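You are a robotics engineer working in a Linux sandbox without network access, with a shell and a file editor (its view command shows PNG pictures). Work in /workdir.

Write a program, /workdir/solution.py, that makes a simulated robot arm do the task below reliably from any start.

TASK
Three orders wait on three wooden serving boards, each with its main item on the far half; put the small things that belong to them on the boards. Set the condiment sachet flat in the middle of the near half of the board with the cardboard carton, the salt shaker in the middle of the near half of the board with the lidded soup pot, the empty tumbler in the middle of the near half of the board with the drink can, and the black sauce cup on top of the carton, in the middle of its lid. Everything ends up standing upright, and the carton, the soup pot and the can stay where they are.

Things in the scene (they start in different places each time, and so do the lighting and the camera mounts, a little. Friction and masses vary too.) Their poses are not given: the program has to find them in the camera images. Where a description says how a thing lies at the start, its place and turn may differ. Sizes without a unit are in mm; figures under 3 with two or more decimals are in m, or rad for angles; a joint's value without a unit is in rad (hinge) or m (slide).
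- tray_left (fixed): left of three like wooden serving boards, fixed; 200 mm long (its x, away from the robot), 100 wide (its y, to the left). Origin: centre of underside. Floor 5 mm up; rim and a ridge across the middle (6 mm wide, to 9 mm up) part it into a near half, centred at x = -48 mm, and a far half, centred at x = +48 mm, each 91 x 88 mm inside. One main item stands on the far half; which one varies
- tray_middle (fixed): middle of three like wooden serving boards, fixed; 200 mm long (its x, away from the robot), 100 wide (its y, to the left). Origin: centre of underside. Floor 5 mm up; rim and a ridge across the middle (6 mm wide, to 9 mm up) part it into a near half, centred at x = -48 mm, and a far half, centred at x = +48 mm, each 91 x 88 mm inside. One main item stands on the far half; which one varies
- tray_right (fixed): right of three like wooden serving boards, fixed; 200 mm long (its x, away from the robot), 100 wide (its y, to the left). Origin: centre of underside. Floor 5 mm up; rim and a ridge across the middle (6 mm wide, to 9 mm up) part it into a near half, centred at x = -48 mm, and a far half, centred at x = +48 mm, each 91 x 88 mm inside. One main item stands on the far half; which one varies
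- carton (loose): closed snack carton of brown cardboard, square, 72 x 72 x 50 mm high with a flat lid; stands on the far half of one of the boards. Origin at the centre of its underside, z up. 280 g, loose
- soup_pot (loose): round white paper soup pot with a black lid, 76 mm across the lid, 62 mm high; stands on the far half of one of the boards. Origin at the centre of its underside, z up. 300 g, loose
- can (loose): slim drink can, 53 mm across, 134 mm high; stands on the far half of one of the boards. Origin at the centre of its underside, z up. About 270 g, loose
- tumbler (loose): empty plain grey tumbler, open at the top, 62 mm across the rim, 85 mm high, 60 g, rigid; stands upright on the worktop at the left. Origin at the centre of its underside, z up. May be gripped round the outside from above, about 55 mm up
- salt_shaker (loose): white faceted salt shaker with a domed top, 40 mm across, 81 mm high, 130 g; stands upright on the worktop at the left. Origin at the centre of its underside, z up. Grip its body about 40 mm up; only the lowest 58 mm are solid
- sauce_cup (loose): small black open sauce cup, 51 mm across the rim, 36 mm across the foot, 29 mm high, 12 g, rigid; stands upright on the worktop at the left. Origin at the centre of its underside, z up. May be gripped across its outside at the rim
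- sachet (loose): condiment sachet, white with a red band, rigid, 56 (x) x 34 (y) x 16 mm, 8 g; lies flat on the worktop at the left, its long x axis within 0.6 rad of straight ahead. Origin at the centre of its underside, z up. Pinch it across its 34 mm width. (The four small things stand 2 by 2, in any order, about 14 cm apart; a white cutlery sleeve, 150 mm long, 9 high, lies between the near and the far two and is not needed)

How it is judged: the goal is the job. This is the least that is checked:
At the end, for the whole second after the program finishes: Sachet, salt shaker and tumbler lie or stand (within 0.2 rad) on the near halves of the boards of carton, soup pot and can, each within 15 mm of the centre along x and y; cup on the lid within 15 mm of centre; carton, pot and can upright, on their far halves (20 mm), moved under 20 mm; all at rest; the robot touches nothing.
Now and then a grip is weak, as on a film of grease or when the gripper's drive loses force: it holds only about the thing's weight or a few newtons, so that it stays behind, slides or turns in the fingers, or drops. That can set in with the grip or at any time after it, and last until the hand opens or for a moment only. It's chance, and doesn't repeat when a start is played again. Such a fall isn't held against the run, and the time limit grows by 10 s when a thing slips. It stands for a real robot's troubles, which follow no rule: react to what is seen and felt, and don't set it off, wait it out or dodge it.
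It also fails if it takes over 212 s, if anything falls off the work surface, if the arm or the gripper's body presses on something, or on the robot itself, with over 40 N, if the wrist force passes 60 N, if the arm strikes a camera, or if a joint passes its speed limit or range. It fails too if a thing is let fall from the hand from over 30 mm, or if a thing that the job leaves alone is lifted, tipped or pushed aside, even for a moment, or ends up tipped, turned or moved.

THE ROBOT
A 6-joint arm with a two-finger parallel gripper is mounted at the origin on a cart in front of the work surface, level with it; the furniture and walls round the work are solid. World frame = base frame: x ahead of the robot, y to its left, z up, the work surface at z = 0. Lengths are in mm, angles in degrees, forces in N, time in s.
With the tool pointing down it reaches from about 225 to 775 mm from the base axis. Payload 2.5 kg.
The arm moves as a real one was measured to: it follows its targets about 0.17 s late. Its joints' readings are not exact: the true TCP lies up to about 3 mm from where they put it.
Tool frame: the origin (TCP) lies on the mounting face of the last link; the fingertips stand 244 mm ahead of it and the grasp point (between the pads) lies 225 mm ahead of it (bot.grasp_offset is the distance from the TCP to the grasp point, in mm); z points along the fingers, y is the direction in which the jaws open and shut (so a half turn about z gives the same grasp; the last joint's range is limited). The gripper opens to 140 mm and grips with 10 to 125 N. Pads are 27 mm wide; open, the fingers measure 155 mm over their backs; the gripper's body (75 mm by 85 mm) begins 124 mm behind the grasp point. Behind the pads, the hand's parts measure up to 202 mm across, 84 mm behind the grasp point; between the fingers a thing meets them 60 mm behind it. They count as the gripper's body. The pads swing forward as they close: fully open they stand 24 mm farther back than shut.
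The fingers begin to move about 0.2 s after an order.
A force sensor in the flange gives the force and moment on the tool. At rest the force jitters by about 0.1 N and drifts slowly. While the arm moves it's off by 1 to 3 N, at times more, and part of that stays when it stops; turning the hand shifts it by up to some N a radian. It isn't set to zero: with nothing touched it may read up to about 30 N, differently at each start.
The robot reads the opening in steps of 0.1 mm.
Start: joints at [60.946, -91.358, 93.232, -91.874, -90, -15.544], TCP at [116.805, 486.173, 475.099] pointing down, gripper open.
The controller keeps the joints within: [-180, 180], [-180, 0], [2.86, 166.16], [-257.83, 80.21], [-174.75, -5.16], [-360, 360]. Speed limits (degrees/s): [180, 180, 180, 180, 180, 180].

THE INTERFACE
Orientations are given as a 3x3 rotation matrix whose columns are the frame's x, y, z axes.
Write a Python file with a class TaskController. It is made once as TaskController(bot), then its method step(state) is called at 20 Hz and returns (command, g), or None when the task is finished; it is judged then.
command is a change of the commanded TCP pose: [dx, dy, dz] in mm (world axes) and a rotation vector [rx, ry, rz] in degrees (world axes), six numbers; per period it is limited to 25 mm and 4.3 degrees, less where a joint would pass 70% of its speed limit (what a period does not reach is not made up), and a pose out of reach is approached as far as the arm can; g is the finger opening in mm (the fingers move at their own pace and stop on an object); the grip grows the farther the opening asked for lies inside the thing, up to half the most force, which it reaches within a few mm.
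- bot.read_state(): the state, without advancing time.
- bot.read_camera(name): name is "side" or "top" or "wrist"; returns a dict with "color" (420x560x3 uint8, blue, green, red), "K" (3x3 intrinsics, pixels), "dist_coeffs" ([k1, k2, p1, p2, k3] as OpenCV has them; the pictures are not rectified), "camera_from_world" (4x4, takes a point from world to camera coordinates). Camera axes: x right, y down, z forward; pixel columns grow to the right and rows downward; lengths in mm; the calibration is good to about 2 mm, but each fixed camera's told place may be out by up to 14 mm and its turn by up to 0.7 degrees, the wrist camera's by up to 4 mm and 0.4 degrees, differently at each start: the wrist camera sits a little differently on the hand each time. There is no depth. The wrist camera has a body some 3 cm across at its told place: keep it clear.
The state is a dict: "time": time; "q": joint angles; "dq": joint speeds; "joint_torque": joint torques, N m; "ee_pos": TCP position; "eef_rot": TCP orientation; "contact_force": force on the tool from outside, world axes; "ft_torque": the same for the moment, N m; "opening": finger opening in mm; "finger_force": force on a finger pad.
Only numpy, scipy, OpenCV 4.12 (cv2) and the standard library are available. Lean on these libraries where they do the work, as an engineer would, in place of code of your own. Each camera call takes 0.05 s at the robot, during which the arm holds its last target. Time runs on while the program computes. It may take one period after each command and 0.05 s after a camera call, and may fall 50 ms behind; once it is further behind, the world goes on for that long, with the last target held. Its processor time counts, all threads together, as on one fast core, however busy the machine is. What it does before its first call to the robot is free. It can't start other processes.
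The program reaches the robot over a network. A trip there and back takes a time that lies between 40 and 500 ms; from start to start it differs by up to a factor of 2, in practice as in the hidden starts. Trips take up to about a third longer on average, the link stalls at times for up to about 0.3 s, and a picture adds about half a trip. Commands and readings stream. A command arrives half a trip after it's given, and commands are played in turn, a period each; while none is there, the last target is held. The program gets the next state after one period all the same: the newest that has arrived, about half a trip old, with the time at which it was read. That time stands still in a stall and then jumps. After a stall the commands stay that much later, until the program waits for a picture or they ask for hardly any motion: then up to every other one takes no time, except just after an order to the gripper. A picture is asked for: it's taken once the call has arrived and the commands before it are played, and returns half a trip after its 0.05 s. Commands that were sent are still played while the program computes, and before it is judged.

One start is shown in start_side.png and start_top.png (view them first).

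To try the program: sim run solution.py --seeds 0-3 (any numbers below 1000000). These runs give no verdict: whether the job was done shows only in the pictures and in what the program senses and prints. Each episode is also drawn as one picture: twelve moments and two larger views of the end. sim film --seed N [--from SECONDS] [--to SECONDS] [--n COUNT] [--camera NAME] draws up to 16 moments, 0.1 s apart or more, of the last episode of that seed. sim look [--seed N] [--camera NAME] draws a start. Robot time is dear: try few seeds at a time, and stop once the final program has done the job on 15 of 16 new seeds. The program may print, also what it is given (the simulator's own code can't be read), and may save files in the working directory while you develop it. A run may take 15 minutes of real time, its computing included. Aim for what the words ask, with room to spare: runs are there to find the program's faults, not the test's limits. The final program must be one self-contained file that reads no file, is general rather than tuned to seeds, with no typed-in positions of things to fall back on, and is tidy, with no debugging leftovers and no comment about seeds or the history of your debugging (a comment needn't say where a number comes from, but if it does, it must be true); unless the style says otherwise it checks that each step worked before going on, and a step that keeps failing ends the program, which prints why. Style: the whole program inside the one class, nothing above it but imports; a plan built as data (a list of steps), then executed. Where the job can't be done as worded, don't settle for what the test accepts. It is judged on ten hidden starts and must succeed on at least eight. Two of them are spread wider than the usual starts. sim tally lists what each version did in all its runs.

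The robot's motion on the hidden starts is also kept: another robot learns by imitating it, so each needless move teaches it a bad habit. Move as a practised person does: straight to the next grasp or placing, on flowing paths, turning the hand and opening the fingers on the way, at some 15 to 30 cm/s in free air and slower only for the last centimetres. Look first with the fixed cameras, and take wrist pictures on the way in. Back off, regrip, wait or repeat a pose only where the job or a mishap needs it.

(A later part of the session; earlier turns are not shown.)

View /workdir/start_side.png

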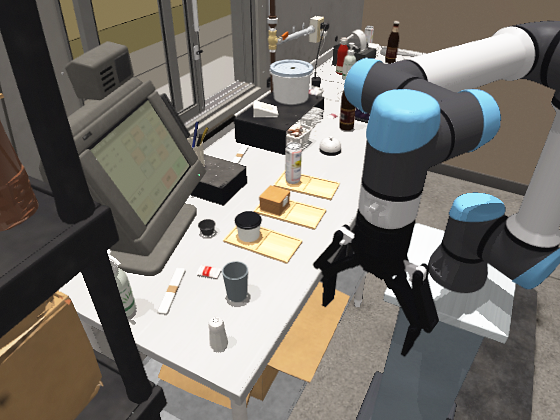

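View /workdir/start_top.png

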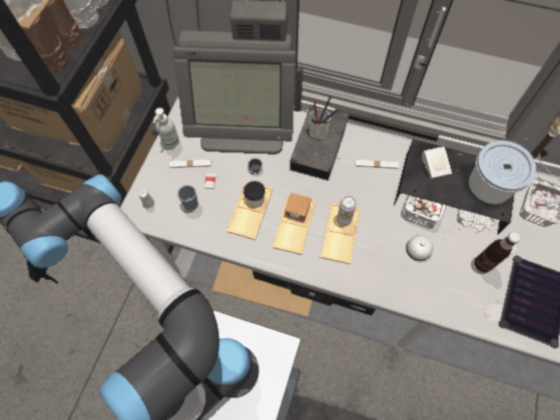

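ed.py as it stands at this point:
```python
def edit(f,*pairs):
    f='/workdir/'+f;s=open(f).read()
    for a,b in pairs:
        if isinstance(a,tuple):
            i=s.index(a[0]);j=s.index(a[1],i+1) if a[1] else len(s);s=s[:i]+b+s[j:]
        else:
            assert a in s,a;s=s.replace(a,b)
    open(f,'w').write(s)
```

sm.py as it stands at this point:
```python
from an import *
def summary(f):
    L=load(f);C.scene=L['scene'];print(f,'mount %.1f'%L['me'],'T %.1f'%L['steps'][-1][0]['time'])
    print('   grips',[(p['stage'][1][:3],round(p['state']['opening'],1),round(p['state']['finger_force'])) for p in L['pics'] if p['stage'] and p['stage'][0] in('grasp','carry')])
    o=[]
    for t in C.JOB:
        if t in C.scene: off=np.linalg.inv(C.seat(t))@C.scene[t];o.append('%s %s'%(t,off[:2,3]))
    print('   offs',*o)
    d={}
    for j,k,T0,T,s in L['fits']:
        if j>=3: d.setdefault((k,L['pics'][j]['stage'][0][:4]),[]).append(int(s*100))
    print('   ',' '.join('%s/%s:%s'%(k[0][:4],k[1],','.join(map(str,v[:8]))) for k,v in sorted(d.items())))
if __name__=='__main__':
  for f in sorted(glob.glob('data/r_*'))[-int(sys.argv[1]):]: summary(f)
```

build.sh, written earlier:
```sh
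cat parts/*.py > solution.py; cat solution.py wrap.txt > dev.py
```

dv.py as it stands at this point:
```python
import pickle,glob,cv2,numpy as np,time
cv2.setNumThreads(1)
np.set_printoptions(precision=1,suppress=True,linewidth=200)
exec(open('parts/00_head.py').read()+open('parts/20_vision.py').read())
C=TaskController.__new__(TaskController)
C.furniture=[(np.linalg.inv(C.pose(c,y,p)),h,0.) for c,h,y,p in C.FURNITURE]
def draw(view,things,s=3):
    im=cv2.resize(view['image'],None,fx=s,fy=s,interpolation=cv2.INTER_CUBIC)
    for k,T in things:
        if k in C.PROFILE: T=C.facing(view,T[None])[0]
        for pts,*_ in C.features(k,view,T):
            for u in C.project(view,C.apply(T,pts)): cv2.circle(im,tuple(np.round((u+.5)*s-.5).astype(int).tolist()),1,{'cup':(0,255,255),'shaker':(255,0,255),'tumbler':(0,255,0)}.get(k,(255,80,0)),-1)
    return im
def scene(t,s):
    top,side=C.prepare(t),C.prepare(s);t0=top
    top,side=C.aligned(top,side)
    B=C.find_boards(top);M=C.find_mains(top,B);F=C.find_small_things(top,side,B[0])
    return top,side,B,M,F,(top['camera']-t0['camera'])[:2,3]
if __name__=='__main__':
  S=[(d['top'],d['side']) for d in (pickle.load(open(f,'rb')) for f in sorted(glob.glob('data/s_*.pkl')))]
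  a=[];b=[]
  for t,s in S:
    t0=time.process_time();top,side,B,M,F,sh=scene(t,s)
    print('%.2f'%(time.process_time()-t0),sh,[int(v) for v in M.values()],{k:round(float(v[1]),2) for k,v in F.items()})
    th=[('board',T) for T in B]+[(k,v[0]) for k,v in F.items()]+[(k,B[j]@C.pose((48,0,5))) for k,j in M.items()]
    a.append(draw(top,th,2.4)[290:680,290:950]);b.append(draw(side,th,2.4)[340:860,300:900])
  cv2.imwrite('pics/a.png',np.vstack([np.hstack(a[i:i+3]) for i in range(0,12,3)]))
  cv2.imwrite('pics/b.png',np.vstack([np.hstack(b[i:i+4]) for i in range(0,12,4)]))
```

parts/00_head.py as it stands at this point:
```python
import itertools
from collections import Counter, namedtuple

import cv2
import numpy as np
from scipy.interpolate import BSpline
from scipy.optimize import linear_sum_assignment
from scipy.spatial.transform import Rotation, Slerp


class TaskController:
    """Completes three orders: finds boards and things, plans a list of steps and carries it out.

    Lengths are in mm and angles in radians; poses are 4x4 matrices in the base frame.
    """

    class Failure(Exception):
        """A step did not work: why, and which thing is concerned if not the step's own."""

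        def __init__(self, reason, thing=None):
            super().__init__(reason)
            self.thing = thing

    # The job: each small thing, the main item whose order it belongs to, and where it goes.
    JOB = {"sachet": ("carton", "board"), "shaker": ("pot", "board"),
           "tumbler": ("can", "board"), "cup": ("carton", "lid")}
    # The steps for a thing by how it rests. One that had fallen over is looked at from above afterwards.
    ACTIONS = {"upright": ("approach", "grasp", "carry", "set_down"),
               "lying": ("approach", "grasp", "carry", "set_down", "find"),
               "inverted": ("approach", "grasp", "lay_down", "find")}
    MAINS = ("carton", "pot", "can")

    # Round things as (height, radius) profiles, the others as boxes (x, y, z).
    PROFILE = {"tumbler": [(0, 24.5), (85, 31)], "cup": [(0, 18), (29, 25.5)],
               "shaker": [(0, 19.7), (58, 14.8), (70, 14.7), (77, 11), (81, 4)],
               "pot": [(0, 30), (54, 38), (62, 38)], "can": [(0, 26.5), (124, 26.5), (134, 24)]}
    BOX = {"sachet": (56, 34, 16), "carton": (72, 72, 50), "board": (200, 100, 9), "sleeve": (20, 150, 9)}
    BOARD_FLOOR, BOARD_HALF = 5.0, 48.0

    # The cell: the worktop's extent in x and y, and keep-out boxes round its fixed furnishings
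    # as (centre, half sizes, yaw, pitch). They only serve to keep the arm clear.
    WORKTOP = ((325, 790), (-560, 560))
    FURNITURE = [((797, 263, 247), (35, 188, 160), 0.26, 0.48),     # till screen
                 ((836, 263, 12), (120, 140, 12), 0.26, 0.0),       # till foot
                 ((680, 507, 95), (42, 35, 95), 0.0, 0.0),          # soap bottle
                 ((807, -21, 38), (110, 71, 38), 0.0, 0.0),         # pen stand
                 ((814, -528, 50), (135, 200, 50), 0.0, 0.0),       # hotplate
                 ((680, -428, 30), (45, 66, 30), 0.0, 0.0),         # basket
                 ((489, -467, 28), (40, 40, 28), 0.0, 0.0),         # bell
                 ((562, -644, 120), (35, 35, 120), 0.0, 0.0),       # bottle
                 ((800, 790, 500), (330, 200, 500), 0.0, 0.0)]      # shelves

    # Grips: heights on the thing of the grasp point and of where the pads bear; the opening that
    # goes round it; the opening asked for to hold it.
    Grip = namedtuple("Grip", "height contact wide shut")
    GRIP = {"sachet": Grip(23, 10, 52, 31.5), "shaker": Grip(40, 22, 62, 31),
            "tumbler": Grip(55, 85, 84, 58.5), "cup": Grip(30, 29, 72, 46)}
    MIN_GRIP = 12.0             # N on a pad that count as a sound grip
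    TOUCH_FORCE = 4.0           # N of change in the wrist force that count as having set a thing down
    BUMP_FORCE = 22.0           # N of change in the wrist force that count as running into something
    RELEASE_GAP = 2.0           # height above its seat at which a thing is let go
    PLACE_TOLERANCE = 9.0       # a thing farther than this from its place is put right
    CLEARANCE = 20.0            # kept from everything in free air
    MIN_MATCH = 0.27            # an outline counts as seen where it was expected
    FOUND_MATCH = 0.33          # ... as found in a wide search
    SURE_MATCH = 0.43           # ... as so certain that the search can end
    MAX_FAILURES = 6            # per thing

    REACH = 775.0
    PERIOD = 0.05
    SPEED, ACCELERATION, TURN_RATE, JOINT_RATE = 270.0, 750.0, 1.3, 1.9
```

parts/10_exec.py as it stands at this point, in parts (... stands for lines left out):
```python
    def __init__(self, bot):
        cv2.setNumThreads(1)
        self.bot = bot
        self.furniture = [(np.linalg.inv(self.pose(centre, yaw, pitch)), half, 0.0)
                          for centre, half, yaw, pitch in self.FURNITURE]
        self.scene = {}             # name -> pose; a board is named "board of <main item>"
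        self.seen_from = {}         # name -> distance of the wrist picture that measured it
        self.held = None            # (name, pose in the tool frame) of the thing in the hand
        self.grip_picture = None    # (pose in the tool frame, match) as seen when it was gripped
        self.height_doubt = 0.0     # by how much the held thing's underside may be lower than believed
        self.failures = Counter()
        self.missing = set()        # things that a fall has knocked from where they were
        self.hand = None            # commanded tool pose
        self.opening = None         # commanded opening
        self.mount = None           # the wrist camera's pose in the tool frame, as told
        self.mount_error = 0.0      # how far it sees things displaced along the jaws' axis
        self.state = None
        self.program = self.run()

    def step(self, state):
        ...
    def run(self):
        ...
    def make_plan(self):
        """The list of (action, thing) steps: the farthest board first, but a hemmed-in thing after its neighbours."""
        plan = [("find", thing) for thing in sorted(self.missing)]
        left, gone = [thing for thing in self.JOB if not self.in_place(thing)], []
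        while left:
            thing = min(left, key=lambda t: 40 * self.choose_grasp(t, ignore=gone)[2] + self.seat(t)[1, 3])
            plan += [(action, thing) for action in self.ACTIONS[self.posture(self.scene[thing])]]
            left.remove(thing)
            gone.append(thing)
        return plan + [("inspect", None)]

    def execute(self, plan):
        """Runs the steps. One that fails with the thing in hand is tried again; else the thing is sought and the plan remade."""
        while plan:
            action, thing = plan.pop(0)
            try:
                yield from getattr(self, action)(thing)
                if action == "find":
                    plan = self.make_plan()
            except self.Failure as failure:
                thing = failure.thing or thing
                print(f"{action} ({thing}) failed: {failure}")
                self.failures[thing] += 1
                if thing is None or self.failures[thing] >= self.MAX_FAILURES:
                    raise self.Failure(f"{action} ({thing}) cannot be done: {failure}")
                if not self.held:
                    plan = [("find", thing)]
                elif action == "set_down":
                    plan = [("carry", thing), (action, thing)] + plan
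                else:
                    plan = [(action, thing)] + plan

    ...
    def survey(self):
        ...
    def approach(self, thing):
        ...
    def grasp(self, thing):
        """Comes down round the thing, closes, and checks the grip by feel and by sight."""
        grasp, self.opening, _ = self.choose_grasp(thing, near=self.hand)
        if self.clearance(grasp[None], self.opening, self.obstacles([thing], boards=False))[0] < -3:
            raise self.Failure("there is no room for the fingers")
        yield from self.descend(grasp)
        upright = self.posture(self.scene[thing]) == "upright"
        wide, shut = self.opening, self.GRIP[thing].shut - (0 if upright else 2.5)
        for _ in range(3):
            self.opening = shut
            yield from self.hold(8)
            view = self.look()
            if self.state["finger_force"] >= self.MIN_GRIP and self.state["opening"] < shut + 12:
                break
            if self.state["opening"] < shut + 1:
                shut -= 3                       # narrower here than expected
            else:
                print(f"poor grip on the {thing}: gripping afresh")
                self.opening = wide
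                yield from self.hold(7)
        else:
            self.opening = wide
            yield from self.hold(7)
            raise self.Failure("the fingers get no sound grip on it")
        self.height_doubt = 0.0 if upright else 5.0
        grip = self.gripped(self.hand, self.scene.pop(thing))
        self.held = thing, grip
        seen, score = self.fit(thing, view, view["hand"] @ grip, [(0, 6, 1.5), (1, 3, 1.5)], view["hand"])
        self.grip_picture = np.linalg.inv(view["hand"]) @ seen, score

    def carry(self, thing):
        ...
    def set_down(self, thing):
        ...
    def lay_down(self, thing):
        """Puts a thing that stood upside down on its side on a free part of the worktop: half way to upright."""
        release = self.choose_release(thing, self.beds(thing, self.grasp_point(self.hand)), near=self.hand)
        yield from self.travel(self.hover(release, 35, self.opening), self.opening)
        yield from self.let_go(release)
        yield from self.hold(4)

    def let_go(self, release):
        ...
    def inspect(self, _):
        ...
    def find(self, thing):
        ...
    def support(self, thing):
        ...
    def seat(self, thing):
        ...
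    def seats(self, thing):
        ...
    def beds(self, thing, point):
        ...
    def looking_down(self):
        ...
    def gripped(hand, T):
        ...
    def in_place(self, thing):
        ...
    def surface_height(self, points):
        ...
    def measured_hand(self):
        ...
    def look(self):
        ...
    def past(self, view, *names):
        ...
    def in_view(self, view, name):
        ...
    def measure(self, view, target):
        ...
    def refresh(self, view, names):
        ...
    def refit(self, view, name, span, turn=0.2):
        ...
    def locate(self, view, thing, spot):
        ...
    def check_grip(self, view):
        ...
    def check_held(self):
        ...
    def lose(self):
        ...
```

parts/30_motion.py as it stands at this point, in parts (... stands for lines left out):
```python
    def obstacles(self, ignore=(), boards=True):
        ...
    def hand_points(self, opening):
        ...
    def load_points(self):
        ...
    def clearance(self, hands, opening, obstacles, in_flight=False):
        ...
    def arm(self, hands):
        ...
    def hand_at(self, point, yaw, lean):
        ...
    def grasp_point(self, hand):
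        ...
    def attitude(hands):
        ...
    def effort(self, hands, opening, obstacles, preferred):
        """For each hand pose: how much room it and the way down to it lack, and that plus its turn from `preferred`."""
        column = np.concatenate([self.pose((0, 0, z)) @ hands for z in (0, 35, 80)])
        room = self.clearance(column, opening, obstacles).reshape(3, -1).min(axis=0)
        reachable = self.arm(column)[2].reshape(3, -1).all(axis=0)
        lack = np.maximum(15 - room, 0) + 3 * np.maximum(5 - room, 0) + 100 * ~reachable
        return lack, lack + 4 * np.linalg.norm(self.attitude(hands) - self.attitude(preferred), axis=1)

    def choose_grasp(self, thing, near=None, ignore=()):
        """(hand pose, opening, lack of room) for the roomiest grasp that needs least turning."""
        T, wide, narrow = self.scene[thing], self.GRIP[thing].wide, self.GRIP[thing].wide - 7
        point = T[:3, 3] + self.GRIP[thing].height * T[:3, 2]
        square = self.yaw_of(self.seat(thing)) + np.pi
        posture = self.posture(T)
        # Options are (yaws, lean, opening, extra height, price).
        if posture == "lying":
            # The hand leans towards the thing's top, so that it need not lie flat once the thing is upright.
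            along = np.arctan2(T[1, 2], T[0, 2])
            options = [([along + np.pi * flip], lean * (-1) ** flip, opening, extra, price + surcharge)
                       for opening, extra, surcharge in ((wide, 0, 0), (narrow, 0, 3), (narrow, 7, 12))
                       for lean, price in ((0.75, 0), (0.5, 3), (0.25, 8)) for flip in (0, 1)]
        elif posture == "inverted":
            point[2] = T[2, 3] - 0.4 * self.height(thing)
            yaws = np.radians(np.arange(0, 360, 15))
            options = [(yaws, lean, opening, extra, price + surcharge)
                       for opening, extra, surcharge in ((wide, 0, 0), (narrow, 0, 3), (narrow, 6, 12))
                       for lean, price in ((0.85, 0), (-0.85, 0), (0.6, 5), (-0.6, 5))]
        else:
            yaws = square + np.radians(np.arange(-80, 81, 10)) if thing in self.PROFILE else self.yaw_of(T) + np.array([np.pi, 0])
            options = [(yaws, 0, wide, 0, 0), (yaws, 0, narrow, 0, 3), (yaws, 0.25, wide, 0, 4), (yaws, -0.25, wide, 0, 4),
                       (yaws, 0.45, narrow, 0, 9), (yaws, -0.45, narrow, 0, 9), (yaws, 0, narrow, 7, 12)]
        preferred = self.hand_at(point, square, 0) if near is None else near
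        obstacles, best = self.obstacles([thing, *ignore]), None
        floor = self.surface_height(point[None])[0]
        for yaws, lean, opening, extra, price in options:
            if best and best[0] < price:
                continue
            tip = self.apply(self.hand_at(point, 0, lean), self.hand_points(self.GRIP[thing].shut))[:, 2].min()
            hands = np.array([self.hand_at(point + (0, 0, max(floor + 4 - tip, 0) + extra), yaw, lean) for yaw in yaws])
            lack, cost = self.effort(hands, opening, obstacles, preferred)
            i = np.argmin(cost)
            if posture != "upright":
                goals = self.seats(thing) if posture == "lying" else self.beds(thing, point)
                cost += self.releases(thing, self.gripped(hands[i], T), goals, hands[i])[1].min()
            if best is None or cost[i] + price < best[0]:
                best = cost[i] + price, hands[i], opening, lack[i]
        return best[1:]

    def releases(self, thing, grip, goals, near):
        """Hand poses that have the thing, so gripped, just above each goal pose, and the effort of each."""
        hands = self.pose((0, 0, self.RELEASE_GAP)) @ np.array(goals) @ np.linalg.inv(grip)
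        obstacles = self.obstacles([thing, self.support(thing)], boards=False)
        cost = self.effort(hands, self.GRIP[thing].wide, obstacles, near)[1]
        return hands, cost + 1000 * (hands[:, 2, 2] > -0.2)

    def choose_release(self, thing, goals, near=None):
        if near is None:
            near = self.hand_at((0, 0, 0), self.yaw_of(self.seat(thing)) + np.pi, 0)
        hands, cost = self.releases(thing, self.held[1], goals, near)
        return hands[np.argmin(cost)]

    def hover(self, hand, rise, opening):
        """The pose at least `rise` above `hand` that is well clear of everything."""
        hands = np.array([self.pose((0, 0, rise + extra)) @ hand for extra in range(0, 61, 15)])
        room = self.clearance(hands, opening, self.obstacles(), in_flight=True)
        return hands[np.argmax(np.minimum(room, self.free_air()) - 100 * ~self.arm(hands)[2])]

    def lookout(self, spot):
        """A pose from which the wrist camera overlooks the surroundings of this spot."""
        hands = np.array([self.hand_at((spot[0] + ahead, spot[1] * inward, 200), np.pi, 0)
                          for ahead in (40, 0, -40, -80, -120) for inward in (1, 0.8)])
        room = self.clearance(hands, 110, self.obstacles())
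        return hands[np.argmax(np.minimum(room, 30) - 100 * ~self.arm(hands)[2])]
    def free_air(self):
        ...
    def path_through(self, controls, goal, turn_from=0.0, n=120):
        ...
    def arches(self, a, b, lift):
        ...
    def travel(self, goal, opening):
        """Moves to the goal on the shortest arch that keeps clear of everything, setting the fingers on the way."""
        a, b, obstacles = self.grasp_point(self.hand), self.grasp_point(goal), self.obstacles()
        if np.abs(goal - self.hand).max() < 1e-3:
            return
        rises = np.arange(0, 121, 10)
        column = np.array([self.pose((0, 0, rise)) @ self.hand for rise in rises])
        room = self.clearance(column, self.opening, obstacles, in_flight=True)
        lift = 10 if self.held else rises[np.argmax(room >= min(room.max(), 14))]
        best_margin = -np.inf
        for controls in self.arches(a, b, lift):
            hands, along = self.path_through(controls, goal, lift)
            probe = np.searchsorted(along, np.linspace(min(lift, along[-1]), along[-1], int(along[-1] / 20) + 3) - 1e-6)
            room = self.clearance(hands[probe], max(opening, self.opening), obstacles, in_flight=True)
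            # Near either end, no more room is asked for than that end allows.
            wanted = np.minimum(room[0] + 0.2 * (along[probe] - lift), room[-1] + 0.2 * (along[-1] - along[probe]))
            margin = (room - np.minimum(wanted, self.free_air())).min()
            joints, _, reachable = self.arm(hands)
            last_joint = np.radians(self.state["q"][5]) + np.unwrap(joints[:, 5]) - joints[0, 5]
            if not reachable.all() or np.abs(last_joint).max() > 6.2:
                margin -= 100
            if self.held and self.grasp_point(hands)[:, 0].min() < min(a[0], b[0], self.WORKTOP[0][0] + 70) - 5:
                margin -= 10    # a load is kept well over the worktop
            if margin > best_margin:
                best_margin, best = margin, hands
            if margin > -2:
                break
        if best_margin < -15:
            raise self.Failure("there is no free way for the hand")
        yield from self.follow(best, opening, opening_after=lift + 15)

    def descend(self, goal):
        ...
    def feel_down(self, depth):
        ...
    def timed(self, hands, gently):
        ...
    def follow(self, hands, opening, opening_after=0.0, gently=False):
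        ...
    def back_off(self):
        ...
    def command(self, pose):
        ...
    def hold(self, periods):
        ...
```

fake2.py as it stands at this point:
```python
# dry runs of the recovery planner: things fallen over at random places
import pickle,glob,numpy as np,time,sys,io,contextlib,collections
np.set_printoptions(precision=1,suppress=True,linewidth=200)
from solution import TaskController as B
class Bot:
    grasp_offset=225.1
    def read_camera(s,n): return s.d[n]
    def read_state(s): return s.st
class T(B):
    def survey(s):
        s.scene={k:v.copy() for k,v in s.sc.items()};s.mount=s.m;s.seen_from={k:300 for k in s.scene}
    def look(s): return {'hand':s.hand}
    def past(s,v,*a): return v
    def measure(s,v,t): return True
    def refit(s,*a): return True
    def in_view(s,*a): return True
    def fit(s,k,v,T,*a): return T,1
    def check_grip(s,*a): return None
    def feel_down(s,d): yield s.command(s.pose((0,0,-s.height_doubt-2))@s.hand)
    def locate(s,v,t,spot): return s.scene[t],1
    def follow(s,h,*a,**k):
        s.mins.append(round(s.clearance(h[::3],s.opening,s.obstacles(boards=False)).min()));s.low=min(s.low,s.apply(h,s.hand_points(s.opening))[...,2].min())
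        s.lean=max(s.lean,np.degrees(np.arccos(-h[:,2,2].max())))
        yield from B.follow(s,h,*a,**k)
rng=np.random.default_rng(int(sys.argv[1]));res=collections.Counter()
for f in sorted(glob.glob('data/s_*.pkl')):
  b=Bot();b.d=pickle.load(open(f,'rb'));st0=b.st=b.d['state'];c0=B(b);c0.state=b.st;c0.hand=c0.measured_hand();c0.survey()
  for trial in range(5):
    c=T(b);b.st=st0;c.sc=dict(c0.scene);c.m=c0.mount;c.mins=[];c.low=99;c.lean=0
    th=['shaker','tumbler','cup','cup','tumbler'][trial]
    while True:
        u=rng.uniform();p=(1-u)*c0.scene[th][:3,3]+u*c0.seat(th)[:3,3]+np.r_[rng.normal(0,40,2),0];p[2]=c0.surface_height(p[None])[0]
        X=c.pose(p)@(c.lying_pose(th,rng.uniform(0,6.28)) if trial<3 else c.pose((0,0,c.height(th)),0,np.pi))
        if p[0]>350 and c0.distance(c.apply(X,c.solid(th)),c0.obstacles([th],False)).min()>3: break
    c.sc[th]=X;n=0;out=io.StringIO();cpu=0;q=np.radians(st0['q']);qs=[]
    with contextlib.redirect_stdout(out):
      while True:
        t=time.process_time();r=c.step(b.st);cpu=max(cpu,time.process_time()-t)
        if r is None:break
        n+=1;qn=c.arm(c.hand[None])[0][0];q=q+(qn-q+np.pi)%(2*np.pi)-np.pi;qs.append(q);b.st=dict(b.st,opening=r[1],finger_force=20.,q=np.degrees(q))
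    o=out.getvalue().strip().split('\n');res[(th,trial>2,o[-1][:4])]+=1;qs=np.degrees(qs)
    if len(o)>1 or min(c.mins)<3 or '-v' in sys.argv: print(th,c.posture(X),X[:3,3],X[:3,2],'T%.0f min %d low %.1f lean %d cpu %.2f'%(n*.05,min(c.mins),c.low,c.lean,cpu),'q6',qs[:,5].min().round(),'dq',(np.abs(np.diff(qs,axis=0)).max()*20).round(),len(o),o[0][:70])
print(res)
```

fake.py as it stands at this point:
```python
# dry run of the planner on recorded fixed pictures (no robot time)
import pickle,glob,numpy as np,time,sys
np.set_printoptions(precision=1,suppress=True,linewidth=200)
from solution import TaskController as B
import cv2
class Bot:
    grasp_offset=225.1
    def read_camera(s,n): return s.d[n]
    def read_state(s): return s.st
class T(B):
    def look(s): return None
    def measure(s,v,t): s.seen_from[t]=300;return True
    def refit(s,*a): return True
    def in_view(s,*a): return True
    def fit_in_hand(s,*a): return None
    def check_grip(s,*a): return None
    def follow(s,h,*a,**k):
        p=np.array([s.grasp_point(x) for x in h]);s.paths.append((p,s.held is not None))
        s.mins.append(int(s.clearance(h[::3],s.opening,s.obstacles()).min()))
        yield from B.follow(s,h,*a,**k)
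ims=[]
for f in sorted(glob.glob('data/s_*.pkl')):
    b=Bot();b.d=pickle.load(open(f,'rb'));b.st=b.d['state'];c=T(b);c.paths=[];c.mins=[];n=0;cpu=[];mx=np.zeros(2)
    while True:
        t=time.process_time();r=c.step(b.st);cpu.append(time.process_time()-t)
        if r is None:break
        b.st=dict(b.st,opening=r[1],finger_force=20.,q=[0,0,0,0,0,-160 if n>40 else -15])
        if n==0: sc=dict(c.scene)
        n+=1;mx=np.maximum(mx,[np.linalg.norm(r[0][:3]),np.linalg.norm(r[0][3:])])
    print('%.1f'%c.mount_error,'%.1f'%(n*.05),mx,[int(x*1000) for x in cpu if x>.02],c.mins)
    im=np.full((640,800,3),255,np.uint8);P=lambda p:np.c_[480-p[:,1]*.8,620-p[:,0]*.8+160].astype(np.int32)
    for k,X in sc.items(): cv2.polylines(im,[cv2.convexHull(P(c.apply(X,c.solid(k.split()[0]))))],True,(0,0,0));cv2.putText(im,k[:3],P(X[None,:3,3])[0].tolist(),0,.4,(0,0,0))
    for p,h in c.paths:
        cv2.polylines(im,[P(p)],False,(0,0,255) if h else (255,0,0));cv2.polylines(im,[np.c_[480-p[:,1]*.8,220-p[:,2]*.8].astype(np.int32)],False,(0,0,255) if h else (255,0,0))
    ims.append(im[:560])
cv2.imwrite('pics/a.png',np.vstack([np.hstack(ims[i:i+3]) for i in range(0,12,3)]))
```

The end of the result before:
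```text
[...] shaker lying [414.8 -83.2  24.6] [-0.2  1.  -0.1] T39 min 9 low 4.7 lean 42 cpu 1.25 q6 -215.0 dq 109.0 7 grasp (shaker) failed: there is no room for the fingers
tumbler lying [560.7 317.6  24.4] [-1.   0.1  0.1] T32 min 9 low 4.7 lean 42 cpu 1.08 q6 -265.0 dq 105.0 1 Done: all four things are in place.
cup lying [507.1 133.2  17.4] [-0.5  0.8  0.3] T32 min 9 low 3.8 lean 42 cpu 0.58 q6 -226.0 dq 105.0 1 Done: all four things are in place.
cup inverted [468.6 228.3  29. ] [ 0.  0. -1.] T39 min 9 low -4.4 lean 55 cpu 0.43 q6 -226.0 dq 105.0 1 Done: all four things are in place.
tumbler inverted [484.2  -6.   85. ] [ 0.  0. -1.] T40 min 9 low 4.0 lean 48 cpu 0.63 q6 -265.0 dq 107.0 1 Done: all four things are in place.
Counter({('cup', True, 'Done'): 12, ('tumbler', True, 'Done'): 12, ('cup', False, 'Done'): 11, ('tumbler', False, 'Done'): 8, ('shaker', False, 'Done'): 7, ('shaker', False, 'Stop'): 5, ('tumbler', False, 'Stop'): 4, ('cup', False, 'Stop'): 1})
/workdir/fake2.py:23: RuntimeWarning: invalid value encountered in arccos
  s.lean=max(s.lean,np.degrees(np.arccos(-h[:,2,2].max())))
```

```bash
cd /workdir; python3 - <<'E'
from ed import edit
edit('parts/00_head.py',(('    # The steps for a thing by','    MAINS ='),'''    # The steps for a thing. One that had fallen over is looked at from above afterwards; one that is
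    # upside down, or lies where it cannot be stood up in one go, is first laid on a free spot.
    ACTIONS = {"upright": ("approach", "grasp", "carry", "set_down"),
               "lying": ("approach", "grasp", "carry", "set_down", "find"),
               "awkward": ("approach", "grasp", "lay_down", "find")}
'''))
edit('parts/10_exec.py',
('''        while left:
''','''        self.awkward = set()
        for thing in left:
            posture = self.posture(self.scene[thing])
            if posture == "inverted" or (posture == "lying" and self.choose_grasp(thing, ignore=left)[2] > 22):
                self.awkward.add(thing)
        while left:
'''),
('''            plan += [(action, thing) for action in self.ACTIONS[self.posture(self.scene[thing])]]
''','''            case = "awkward" if thing in self.awkward else self.posture(self.scene[thing])
            plan += [(action, thing) for action in self.ACTIONS[case]]
'''),
('''        self.missing = set()''','''        self.awkward = set()        # things that must be laid on a free spot first
        self.missing = set()'''),
('''        """Puts a thing that stood upside down on its side on a free part of the worktop: half way to upright."""
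''','''        """Puts the thing on its side on a free part of the worktop, from where it can be stood up."""
        self.height_doubt = 0.0
'''),
('''        yield from self.let_go(release)
''','''        yield from self.let_go(self.pose((0, 0, 4)) @ release)
'''))
edit('parts/30_motion.py',
('''            options = [([along + np.pi * flip], lean * (-1) ** flip, opening, extra, price + surcharge)
                       for opening, extra, surcharge in ((wide, 0, 0), (narrow, 0, 3), (narrow, 7, 12))
                       for lean, price in ((0.75, 0), (0.5, 3), (0.25, 8)) for flip in (0, 1)]''',
'''            leans = ((0, 0), (-0.4, 2), (0.4, 2), (-0.8, 4)) if thing in self.awkward else ((0.75, 0), (0.5, 3), (0.25, 8))
            options = [([along + np.pi * flip], lean * (-1) ** flip, opening, extra, price + surcharge)
                       for opening, extra, surcharge in ((wide, 0, 0), (narrow, 0, 3), (narrow, 7, 12))
                       for lean, price in leans for flip in (0, 1)]'''),
("((0.85, 0), (-0.85, 0), (0.6, 5), (-0.6, 5))","((0.9, 0), (-0.9, 0), (0.7, 5), (-0.7, 5))"),
('''                goals = self.seats(thing) if posture == "lying" else self.beds(thing, point)
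                cost += self.releases(thing, self.gripped(hands[i], T), goals, hands[i])[1].min()
''','''                goals = self.beds(thing, point) if thing in self.awkward else self.seats(thing)
                _, later_lack, later_cost = self.releases(thing, self.gripped(hands[i], T), goals, hands[i])
                lack, cost = lack + later_lack.min(), cost + later_cost.min()
'''),
(('    def releases(','    def hover('),'''    def releases(self, thing, grip, goals, near):
        """Hand poses that have the thing, so gripped, just above each goal pose, with their efforts."""
        goals = np.array(goals)
        hands = self.pose((0, 0, self.RELEASE_GAP)) @ goals @ np.linalg.inv(grip)
        tips = self.apply(hands, self.hand_points(self.GRIP[thing].shut))[..., 2].min(axis=1)
        hands[:, 2, 3] += np.clip(self.surface_height(goals[:, :3, 3]) + 2 - tips, 0, 20)
        obstacles = self.obstacles([thing, self.support(thing)], boards=False)
        lack, cost = self.effort(hands, self.GRIP[thing].wide, obstacles, near)
        too_flat = 1000 * (hands[:, 2, 2] > -0.2)
        return hands, lack + too_flat, cost + too_flat

    def choose_release(self, thing, goals, near=None):
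        if near is None:
            near = self.hand_at((0, 0, 0), self.yaw_of(self.seat(thing)) + np.pi, 0)
        hands, lack, cost = self.releases(thing, self.held[1], goals, near)
        if lack[np.argmin(cost)] > self.NO_ROOM:
            raise self.Failure("there is no room to set it down")
        return hands[np.argmin(cost)]

'''),
("        lack = np.maximum(15 - room, 0)","        # Room below 15 mm counts, and below 5 mm four times over.\n        lack = np.maximum(15 - room, 0)"),
("if best_margin < -15:","if best_margin < -12:"))
edit('parts/00_head.py',("    MIN_MATCH =","    NO_ROOM = 42.0              # the lack of room (see effort) at which the hand would hit something\n    MIN_MATCH ="))
edit('parts/10_exec.py',('''        if self.clearance(grasp[None], self.opening, self.obstacles([thing], boards=False))[0] < -3:
''','''        obstacles = self.obstacles([thing], boards=False)
        if self.effort(grasp[None], self.opening, obstacles, grasp)[0][0] > self.NO_ROOM:
'''))
edit('fake2.py',("s.mins.append(round(s.clearance(h[::3],s.opening,s.obstacles(boards=False)).min()))","s.mins.append(min((round(s.clearance(h[::3],s.opening,[s.body(k,X)]).min()),k,sys._getframe(1).f_code.co_name) for k,X in s.scene.items() if k[:2]!='bo'))"),("min(c.mins)<3 or","min(c.mins)[0]<3 or c.low<2 or"),("min %d","min %s"),("np.arccos(-h[:,2,2].max())","np.arccos(min(1,-h[:,2,2].max()))"))
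E
sh build.sh; OMP_NUM_THREADS=1 python3 fake2.py 0 & OMP_NUM_THREADS=1 python3 fake2.py 1 >/tmp/o1; wait; cat /tmp/o1
```

```text
tumbler lying [479.7  25.6  24.4] [1.  0.  0.1] T31 min (9, 'sachet', 'follow') low 4.7 lean 22 cpu 1.90 q6 -210.0 dq 88.0 7 grasp (tumbler) failed: there is no room for the fingers
cup lying [ 477.8 -112.7   17.4] [-0.9  0.5  0.3] T28 min (-2, 'tumbler', 'follow') low 3.8 lean 46 cpu 1.88 q6 -214.0 dq 106.0 1 Done: all four things are in place.
tumbler lying [420.4 -32.7  29.4] [0.6 0.8 0.1] T36 min (9, 'sachet', 'follow') low 4.7 lean 22 cpu 2.35 q6 -240.0 dq 95.0 7 grasp (tumbler) failed: there is no room for the fingers
cup lying [456.8 165.4  22.4] [-0.1 -1.   0.3] T30 min (-15, 'tumbler', 'follow') low 4.7 lean 42 cpu 1.72 q6 -220.0 dq 97.0 1 Done: all four things are in place.
cup inverted [469.2 156.7  34. ] [ 0.  0. -1.] T38 min (-16, 'tumbler', 'follow') low 4.7 lean 52 cpu 1.03 q6 -212.0 dq 108.0 1 Done: all four things are in place.
tumbler inverted [466.5 182.7  90. ] [ 0.  0. -1.] T4 min (11, 'shaker', 'follow') low 24.5 lean 0 cpu 2.52 q6 -229.0 dq 105.0 7 carry (shaker) failed: there is no free way for the hand
cup lying [ 491.5 -210.2   22.4] [-0.8  0.5  0.3] T31 min (9, 'cup', 'follow') low 4.7 lean 28 cpu 1.51 q6 -247.0 dq 100.0 7 grasp (cup) failed: there is no room for the fingers
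shaker lying [ 489.9 -129.8   19.6] [-0.9  0.5 -0.1] T35 min (8, 'shaker', 'follow') low 3.9 lean 51 cpu 1.78 q6 -232.0 dq 109.0 2 grasp (shaker) failed: there is no room for the fingers
tumbler lying [468.2  11.8  29.4] [0.9 0.5 0.1] T34 min (0, 'can', 'follow') low 4.7 lean 42 cpu 2.03 q6 -244.0 dq 104.0 1 Done: all four things are in place.
shaker lying [445.8 -82.3  19.6] [ 0.9 -0.5 -0.1] T30 min (9, 'sachet', 'follow') low 4.7 lean 0 cpu 2.32 q6 -228.0 dq 101.0 7 grasp (shaker) failed: there is no room for the fingers
tumbler lying [ 383.7 -253.9   24.4] [0.3 0.9 0.1] T22 min (-11, 'tumbler', 'follow') low 4.7 lean 14 cpu 1.87 q6 -285.0 dq 103.0 7 carry (tumbler) failed: there is no free way for the hand
cup inverted [580.8  20.3  29. ] [ 0.  0. -1.] T39 min (-5, 'carton', 'follow') low 3.8 lean 64 cpu 1.00 q6 -241.0 dq 108.0 1 Done: all four things are in place.
cup inverted [ 457.4 -325.3   34. ] [ 0.  0. -1.] T4 min (9, 'sachet', 'follow') low 6.3 lean 0 cpu 0.84 q6 -197.0 dq 103.0 7 carry (sachet) failed: there is no room to set it down
shaker lying [414.8 -83.2  24.6] [-0.2  1.  -0.1] T38 min (9, 'sachet', 'follow') low 4.7 lean 42 cpu 1.73 q6 -215.0 dq 109.0 7 grasp (shaker) failed: there is no room for the fingers
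Counter({('cup', False, 'Done'): 11, ('cup', True, 'Done'): 11, ('tumbler', True, 'Done'): 11, ('shaker', False, 'Done'): 10, ('tumbler', False, 'Done'): 9, ('tumbler', False, 'Stop'): 3, ('shaker', False, 'Stop'): 2, ('tumbler', True, 'Stop'): 1, ('cup', False, 'Stop'): 1, ('cup', True, 'Stop'): 1})
shaker lying [568.8 252.5  19.6] [-0.8  0.5 -0.1] T31 min (2, 'shaker', 'follow') low 3.9 lean 51 cpu 1.97 q6 -223.0 dq 103.0 1 Done: all four things are in place.
tumbler lying [540.5  50.7  24.4] [-1.  -0.2  0.1] T33 min (9, 'sachet', 'follow') low 4.7 lean 45 cpu 2.21 q6 -210.0 dq 88.0 7 grasp (tumbler) failed: there is no room for the fingers
cup lying [ 410.9 -178.3   22.4] [-0.2  1.   0.3] T35 min (-9, 'cup', 'follow') low 4.7 lean 42 cpu 2.40 q6 -231.0 dq 103.0 1 Done: all four things are in place.
tumbler inverted [559.3  68.3  85. ] [ 0.  0. -1.] T39 min (-3, 'pot', 'follow') low 4.7 lean 51 cpu 1.29 q6 -210.0 dq 95.0 1 Done: all four things are in place.
tumbler lying [408.  -15.7  29.4] [ 0.6 -0.8  0.1] T17 min (9, 'sachet', 'follow') low 6.3 lean 0 cpu 2.10 q6 -230.0 dq 106.0 7 carry (sachet) failed: there is no room to set it down
cup lying [656.7 188.5  17.4] [ 0.5 -0.8  0.3] T38 min (9, 'sachet', 'follow') low 4.7 lean 45 cpu 2.09 q6 -230.0 dq 106.0 7 grasp (cup) failed: there is no room for the fingers
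tumbler inverted [439.5 125.5  85. ] [ 0.  0. -1.] T34 min (9, 'sachet', 'follow') low 4.7 lean 51 cpu 2.24 q6 -240.0 dq 99.0 7 carry (tumbler) failed: there is no free way for the hand
cup lying [491.5 188.8  17.4] [-0.8 -0.5  0.3] T31 min (7, 'can', 'follow') low 4.7 lean 14 cpu 1.90 q6 -229.0 dq 105.0 7 grasp (cup) failed: there is no room for the fingers
cup inverted [447.9 -60.1  34. ] [ 0.  0. -1.] T11 min (9, 'sachet', 'follow') low 6.3 lean 0 cpu 0.99 q6 -212.0 dq 97.0 7 carry (sachet) failed: there is no room to set it down
cup lying [508.6 -13.5  22.4] [0.2 0.9 0.3] T30 min (2, 'can', 'follow') low 4.7 lean 61 cpu 1.73 q6 -291.0 dq 100.0 1 Done: all four things are in place.
cup lying [ 520.9 -149.    17.4] [-0.8  0.6  0.3] T33 min (9, 'sachet', 'follow') low 4.7 lean 22 cpu 2.19 q6 -227.0 dq 100.0 7 grasp (cup) failed: there is no room for the fingers
cup inverted [ 508.2 -183.    34. ] [ 0.  0. -1.] T39 min (2, 'can', 'follow') low 4.7 lean 52 cpu 0.98 q6 -254.0 dq 100.0 1 Done: all four things are in place.
tumbler lying [637.8 202.6  24.4] [ 0.7 -0.7  0.1] T34 min (9, 'sachet', 'follow') low 4.0 lean 45 cpu 2.31 q6 -201.0 dq 86.0 7 grasp (tumbler) failed: there is no room for the fingers
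cup lying [485.3 159.8  17.4] [ 0.3 -0.9  0.3] T30 min (0, 'shaker', 'follow') low 4.0 lean 46 cpu 1.56 q6 -216.0 dq 96.0 1 Done: all four things are in place.
cup lying [488.1  33.7  17.4] [-0.8 -0.5  0.3] T32 min (9, 'sachet', 'follow') low 4.7 lean 28 cpu 1.78 q6 -249.0 dq 103.0 7 grasp (cup) failed: there is no room for the fingers
tumbler lying [463.9  25.2  24.4] [ 0.4 -0.9  0.1] T24 min (5, 'can', 'follow') low 4.7 lean 14 cpu 1.69 q6 -226.0 dq 105.0 7 carry (tumbler) failed: there is no free way for the hand
cup inverted [463.7 -33.8  34. ] [ 0.  0. -1.] T40 min (-9, 'tumbler', 'follow') low 4.7 lean 52 cpu 1.06 q6 -319.0 dq 106.0 1 Done: all four things are in place.
Counter({('shaker', False, 'Done'): 12, ('cup', True, 'Done'): 11, ('tumbler', True, 'Done'): 11, ('cup', False, 'Done'): 8, ('tumbler', False, 'Done'): 8, ('tumbler', False, 'Stop'): 4, ('cup', False, 'Stop'): 4, ('tumbler', True, 'Stop'): 1, ('cup', True, 'Stop'): 1})
```

```bash
cd /workdir; python3 - <<'E'
from ed import edit
edit('parts/10_exec.py',
('''            thing = min(left, key=lambda t: 40 * self.choose_grasp(t, ignore=gone)[2] + self.seat(t)[1, 3])
''','''            thing = min(left, key=lambda t: self.reason_to_wait(t, left, gone) + self.seat(t)[1, 3])
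'''),
('''    def execute(''','''    def reason_to_wait(self, thing, left, gone):
        """How much the things still to be moved are in the way of grasping or of placing this one."""
        others = [self.body(other, self.scene[other]) for other in left if other != thing]
        seat_taken = self.distance(self.seat(thing)[None, :3, 3] + (0, 0, 15), others)[0] < 45
        hemmed_in = self.choose_grasp(thing, ignore=gone)[2] - self.choose_grasp(thing, ignore=gone + left)[2] if others else 0
        return 5000 * seat_taken + 40 * max(hemmed_in, 0)

    def execute('''),
("the farthest board first, but a hemmed-in thing after its neighbours.","the farthest board first, unless other things are in the way."))
edit('fake2.py',("sys._getframe(1).f_code.co_name","s.stage"),("    def look(s)","""    def __getattribute__(s,n):
        if n in('approach','grasp','carry','set_down','lay_down','find','inspect'):
            f=B.__getattribute__(s,n)
            def g(t): s.stage=n+str(t);return f(t)
            return g
        return B.__getattribute__(s,n)
    def look(s)"""))
E
sh build.sh; OMP_NUM_THREADS=1 python3 fake2.py 0 & OMP_NUM_THREADS=1 python3 fake2.py 1 >/tmp/o1; wait; cat /tmp/o1
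```

```text
tumbler lying [479.7  25.6  24.4] [1.  0.  0.1] T25 min (9, 'sachet', 'approachtumbler') low 4.7 lean 22 cpu 2.05 q6 -210.0 dq 88.0 7 grasp (tumbler) failed: there is no room for the fingers
shaker lying [ 403.7 -314.9   24.6] [-0.6 -0.8 -0.1] T33 min (9, 'sachet', 'graspsachet') low 3.9 lean 51 cpu 1.31 q6 -321.0 dq 96.0 2 approach (shaker) failed: there is no free way for the hand
tumbler lying [420.4 -32.7  29.4] [0.6 0.8 0.1] T36 min (9, 'sachet', 'approachcup') low 4.7 lean 22 cpu 2.81 q6 -240.0 dq 95.0 7 grasp (tumbler) failed: there is no room for the fingers
tumbler inverted [466.5 182.7  90. ] [ 0.  0. -1.] T4 min (11, 'shaker', 'graspshaker') low 24.5 lean 0 cpu 2.70 q6 -229.0 dq 105.0 7 carry (shaker) failed: there is no free way for the hand
tumbler lying [468.2  11.8  29.4] [0.9 0.5 0.1] T35 min (0, 'can', 'grasptumbler') low 4.7 lean 56 cpu 1.77 q6 -288.0 dq 104.0 1 Done: all four things are in place.
shaker lying [445.8 -82.3  19.6] [ 0.9 -0.5 -0.1] T17 min (11, 'tumbler', 'approachshaker') low 39.1 lean 0 cpu 1.62 q6 -228.0 dq 101.0 7 grasp (shaker) failed: there is no room for the fingers
cup inverted [580.8  20.3  29. ] [ 0.  0. -1.] T39 min (-5, 'carton', 'lay_downcup') low 3.8 lean 64 cpu 1.94 q6 -241.0 dq 108.0 1 Done: all four things are in place.
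cup lying [420.2 -50.4  17.4] [-0.4 -0.9  0.3] T32 min (9, 'sachet', 'approachtumbler') low 3.8 lean 42 cpu 1.58 q6 -314.0 dq 107.0 2 approach (cup) failed: there is no free way for the hand
Counter({('cup', False, 'Done'): 12, ('cup', True, 'Done'): 12, ('shaker', False, 'Done'): 11, ('tumbler', True, 'Done'): 11, ('tumbler', False, 'Done'): 10, ('tumbler', False, 'Stop'): 2, ('tumbler', True, 'Stop'): 1, ('shaker', False, 'Stop'): 1})
shaker lying [568.8 252.5  19.6] [-0.8  0.5 -0.1] T31 min (2, 'shaker', 'carrycup') low 3.9 lean 51 cpu 2.00 q6 -223.0 dq 103.0 1 Done: all four things are in place.
tumbler lying [540.5  50.7  24.4] [-1.  -0.2  0.1] T27 min (9, 'sachet', 'approachtumbler') low 4.7 lean 45 cpu 2.27 q6 -210.0 dq 88.0 7 grasp (tumbler) failed: there is no room for the fingers
cup lying [ 410.9 -178.3   22.4] [-0.2  1.   0.3] T37 min (2, 'carton', 'graspcup') low 4.7 lean 42 cpu 1.76 q6 -231.0 dq 89.0 1 Done: all four things are in place.
tumbler inverted [559.3  68.3  85. ] [ 0.  0. -1.] T38 min (-3, 'pot', 'lay_downtumbler') low 4.7 lean 56 cpu 1.47 q6 -317.0 dq 109.0 1 Done: all four things are in place.
tumbler lying [408.  -15.7  29.4] [ 0.6 -0.8  0.1] T36 min (1, 'carton', 'grasptumbler') low 4.7 lean 42 cpu 1.68 q6 -272.0 dq 106.0 1 Done: all four things are in place.
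cup lying [656.7 188.5  17.4] [ 0.5 -0.8  0.3] T31 min (11, 'shaker', 'approachtumbler') low 21.7 lean 45 cpu 3.17 q6 -230.0 dq 106.0 7 grasp (cup) failed: there is no room for the fingers
tumbler inverted [439.5 125.5  85. ] [ 0.  0. -1.] T34 min (9, 'sachet', 'approachcup') low 4.7 lean 51 cpu 1.95 q6 -240.0 dq 99.0 7 carry (tumbler) failed: there is no free way for the hand
shaker lying [436.1 -81.3  19.6] [-0.6 -0.8 -0.1] T32 min (8, 'shaker', 'graspshaker') low 4.7 lean 51 cpu 1.55 q6 -308.0 dq 108.0 2 approach (shaker) failed: there is no free way for the hand
shaker lying [448.7  63.   24.6] [ 0.3 -1.  -0.1] T30 min (1, 'carton', 'carryshaker') low 3.9 lean 51 cpu 1.02 q6 -304.0 dq 108.0 1 Done: all four things are in place.
cup lying [508.6 -13.5  22.4] [0.2 0.9 0.3] T29 min (2, 'can', 'carrycup') low 4.7 lean 61 cpu 1.35 q6 -291.0 dq 100.0 1 Done: all four things are in place.
cup lying [ 520.9 -149.    17.4] [-0.8  0.6  0.3] T14 min (21, 'can', 'findcup') low 99.0 lean 22 cpu 1.83 q6 -214.0 dq 74.0 7 grasp (cup) failed: there is no room for the fingers
tumbler lying [637.8 202.6  24.4] [ 0.7 -0.7  0.1] T15 min (116, 'pot', 'findtumbler') low 99.0 lean 45 cpu 1.95 q6 -180.0 dq 79.0 7 grasp (tumbler) failed: there is no room for the fingers
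tumbler lying [463.9  25.2  24.4] [ 0.4 -0.9  0.1] T18 min (5, 'can', 'grasptumbler') low 12.7 lean 14 cpu 2.19 q6 -226.0 dq 105.0 7 carry (tumbler) failed: there is no free way for the hand
Counter({('shaker', False, 'Done'): 12, ('cup', True, 'Done'): 12, ('tumbler', True, 'Done'): 11, ('cup', False, 'Done'): 10, ('tumbler', False, 'Done'): 9, ('tumbler', False, 'Stop'): 3, ('cup', False, 'Stop'): 2, ('tumbler', True, 'Stop'): 1})
```

```bash
cd /workdir; python3 - <<'E'
from ed import edit
edit('parts/30_motion.py',
("        lift = 10 if self.held else rises[np.argmax(room >= min(room.max(), 14))]\n","        lift = rises[np.argmax(room >= min(room.max() - 1, 9 if self.held else 14))]\n"),
(('        best_margin = -np.inf','        yield from self.follow(best'),'''        best_margin, best = -np.inf, None
        for controls in self.arches(a, b, lift):
            hands, along = self.path_through(controls, goal, lift)
            joints, _, reachable = self.arm(hands)
            last_joint = np.radians(self.state["q"][5]) + np.unwrap(joints[:, 5]) - joints[0, 5]
            if not reachable.all() or np.abs(last_joint).max() > 6.2:
                continue
            probe = np.searchsorted(along, np.linspace(min(lift, along[-1]), along[-1], int(along[-1] / 20) + 3) - 1e-6)
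            room = self.clearance(hands[probe], max(opening, self.opening), obstacles, in_flight=True)
            # Near either end, no more room is asked for than that end allows.
            wanted = np.minimum(room[0] + 0.2 * (along[probe] - lift), room[-1] + 0.2 * (along[-1] - along[probe]))
            margin = (room - np.minimum(wanted, self.free_air())).min()
            if self.held and self.grasp_point(hands)[:, 0].min() < min(a[0], b[0], self.WORKTOP[0][0] + 70) - 5:
                margin -= 10    # a load is kept well over the worktop
            if margin > best_margin and room.min() > min(room[0] - 1, 3):
                best_margin, best = margin, hands
            if best_margin > -2:
                break
        if best is None:
            raise self.Failure("there is no free way for the hand")
'''))
edit('fake.py',("    def fit_in_hand(s,*a): return None\n","    def past(s,v,*a): return v\n    def fit(s,k,v,T,*a): return B.fit(s,k,v,T,*a) if 'P' in v else (T,1)\n"),("def look(s): return None","def look(s): return {'hand':s.hand}"))
E
sh build.sh; OMP_NUM_THREADS=1 python3 fake.py | cut -c1-200 & OMP_NUM_THREADS=1 python3 fake2.py 1 | tail -1; wait;  (cat dev.py inject.txt; echo "DROP=('shaker','tumbler','cup','sachet')") > drop.py; sim run drop.py --seeds 4-7; python3 sm.py 4 | grep -v /appr
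```

```text
Done: all four things are in place.
0.6 27.9 [13.5  3. ] [640, 22, 123, 39, 28, 75, 53, 24, 27] [54, 10, 31, 15, 10, 8, 42, 3, 4, 10, 19, 38, 10, 11, 19, 20, 11]
Done: all four things are in place.
-0.4 27.9 [13.5  3.5] [478, 31, 24, 27, 27, 25, 29, 23] [105, 11, 43, 20, 11, 10, 43, 38, 11, 10, 19, 15, 10, 8, 36, 3, 4]
Done: all four things are in place.
-3.1 31.9 [13.5  3.4] [567, 70, 28, 121, 38, 21, 107, 47, 27] [97, 11, 30, 20, 11, 8, 31, 3, 4, 10, 50, 15, 10, 10, 36, 38, 11]
Done: all four things are in place.
-0.1 27.5 [13.4  3.3] [534, 28, 25, 35, 30, 22, 89, 264] [52, 11, 28, 20, 11, 10, 43, 15, 10, 8, 20, 3, 4, 10, 14, 38, 11]
Done: all four things are in place.
-0.5 27.9 [13.5  3.7] [523, 74, 25, 25, 47, 129, 39, 32] [28, 11, 29, 20, 11, 10, 21, 15, 10, 8, 33, 3, 4, 10, 19, 38, 10]
Done: all four things are in place.
0.3 31.3 [13.5  3.5] [551, 86, 33, 71, 44, 54, 27, 22] [32, 10, 20, 15, 10, 8, 30, 3, 4, 11, 34, 38, 10, 11, 45, 20, 11]
Done: all four things are in place.
3.0 25.5 [13.5  2.7] [430, 22, 21, 21, 23] [91, 11, 23, 20, 11, 10, 54, 38, 10, 10, 51, 15, 10, 8, 29, 3, 4]
Done: all four things are in place.
-3.9 27.9 [13.5  3.6] [439, 45, 42, 20] [100, 11, 30, 38, 10, 11, 46, 20, 11, 10, 52, 15, 10, 8, 34, 3, 4]
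Done: all four things are in place.
-2.4 27.1 [13.4  3.6] [441, 21, 20, 25, 22] [100, 10, 41, 38, 11, 11, 34, 20, 11, 8, 42, 3, 4, 10, 50, 15, 10]
Done: all four things are in place.
0.7 28.4 [13.4  3.1] [447, 56, 29, 21, 31, 35, 20] [54, 10, 16, 38, 11, 8, 24, 3, 3, 10, 31, 15, 10, 11, 36, 20, 11]
Done: all four things are in place.
-3.1 30.3 [13.5  3.7] [446, 98, 36, 52, 20, 20, 21] [105, 10, 33, 15, 10, 8, 21, 3, 4, 10, 37, 38, 10, 11, 33, 20, 11]
Done: all four things are in place.
0.7 29.7 [13.5  3.7] [502, 21, 29, 23, 20] [105, 11, 37, 20, 11, 10, 27, 15, 10, 9, 38, 3, 4, 10, 56, 38, 10]
Counter({('shaker', False, 'Done'): 12, ('cup', True, 'Done'): 11, ('tumbler', True, 'Done'): 11, ('cup', False, 'Done'): 10, ('tumbler', False, 'Done'): 9, ('tumbler', False, 'Stop'): 3, ('cup', False, 'Stop'): 2, ('tumbler', True, 'Stop'): 1, ('cup', True, 'Stop'): 1})
seed 4: ran (99.28 s, 49.04 s of it while the program computed)
  peaks (forces smoothed over 0.04 s; joint_speed as a share of its limit): {'wrist_N': 5.46, 'joint_speed': 0.54}
  printed:
    inject shaker 7.5
    carry (shaker) failed: it slipped out of the fingers
    approach (shaker) failed: the wrist camera does not show it where it was expected
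    approach (shaker) failed: there is no free way for the hand
    approach (shaker) failed: there is no free way for the hand
    approach (shaker) failed: there is no free way for the hand
    approach (shaker) failed: there is no free way for the hand
    Stopped: approach (shaker) cannot be done: there is no free way for the hand
    /workdir/data/r_20133554125.pkl
seed 5: ran (60.1 s, 12.69 s of it while the program computed)
  peaks (forces smoothed over 0.04 s; joint_speed as a share of its limit): {'wrist_N': 31.89, 'joint_speed': 0.5}
  printed:
    inject cup 7.2
    carry (cup) failed: it slipped out of the fingers
    inject sachet 17.7
    carry (sachet) failed: it slipped out of the fingers
    inject tumbler 36.0
    /workdir/data/bump_20016625822.pkl 36.7
    carry (tumbler) failed: the hand ran into something
    carry (tumbler) failed: it slipped out of the fingers
    approach (tumbler) failed: the wrist camera does not show it where it was expected
    approach (tumbler) failed: the wrist camera does not show it where it was expected
    approach (tumbler) failed: the wrist camera does not show it where it was expected
    approach (tumbler) failed: the wrist camera does not show it where it was expected
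    Stopped: approach (tumbler) cannot be done: the wrist camera does not show it where it was expected
    /workdir/data/r_20055669173.pkl
seed 6: stopped at 212.01 s: out of time (212.01 s, 26.57 s of it while the program computed)
  peaks (forces smoothed over 0.04 s; joint_speed as a share of its limit): {'wrist_N': 30.58, 'joint_speed': 0.6}
  printed:
    inject shaker 7.4
    carry (shaker) failed: it slipped out of the fingers
    inject tumbler 32.0
    carry (tumbler) failed: it slipped out of the fingers
    grasp (tumbler) failed: there is no room for the fingers
    inject cup 72.2
    carry (cup) failed: it slipped out of the fingers
    /workdir/data/bump_20159483187.pkl 109.2
seed 7: stopped at 36.14 s: the force at the wrist passed 60 N (36.14 s, 12.13 s of it while the program computed)
  peaks (forces smoothed over 0.04 s; joint_speed as a share of its limit): {'wrist_N': 68.87, 'joint_speed': 0.54}
  printed:
    inject tumbler 6.4
    carry (tumbler) failed: it slipped out of the fingers
    approach (tumbler) failed: the wrist camera does not show it where it was expected
    approach (tumbler) failed: the wrist camera does not show it where it was expected
    grasp (tumbler) failed: there is no room for the fingers
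seed 4 drawn, picture: /workdir/pics/film_36_4.png
seed 5 drawn, picture: /workdir/pics/film_36_5.png
seed 6 drawn, picture: /workdir/pics/film_36_6.png
seed 7 drawn, picture: /workdir/pics/film_36_7.png
4 run
data/r_18699481986.pkl mount -0.5 T 30.0
   grips [('sha', 32.5, 43), ('cup', 47.1, 31), ('cup', 60.0, 0)]
   offs sachet [109.6 428.9] shaker [ 24.  618.7] tumbler [ 85.4 111.2] cup [147.   31.5]
data/r_18700568583.pkl mount 3.0 T 39.1
   grips [('sha', 32.8, 46), ('sha', 32.5, 41), ('sha', 32.5, 40), ('tum', 60.0, 41), ('tum', 58.5, 0), ('cup', 47.1, 30), ('cup', 46.2, 0)]
   offs sachet [ 96.1 177.8] shaker [-1.9 -5.6] tumbler [33. 82.] cup [-13.7   5.6]
data/r_20055669173.pkl mount 0.1 T 57.3
   grips [('cup', 47.1, 30), ('sac', 32.4, 26), ('sac', 32.5, 26), ('sac', 32.4, 26), ('tum', 59.6, 28)]
   offs sachet [-2.1  5. ] shaker [-11.4 184.1] tumbler [ 64.  232.6] cup [-83.3 593.4]
data/r_20133554125.pkl mount -0.5 T 92.8
   grips [('sha', 32.5, 43)]
   offs sachet [181.  423.4] shaker [243.3 497.1] tumbler [ 86.2 107.4] cup [104.9 202.4]
```

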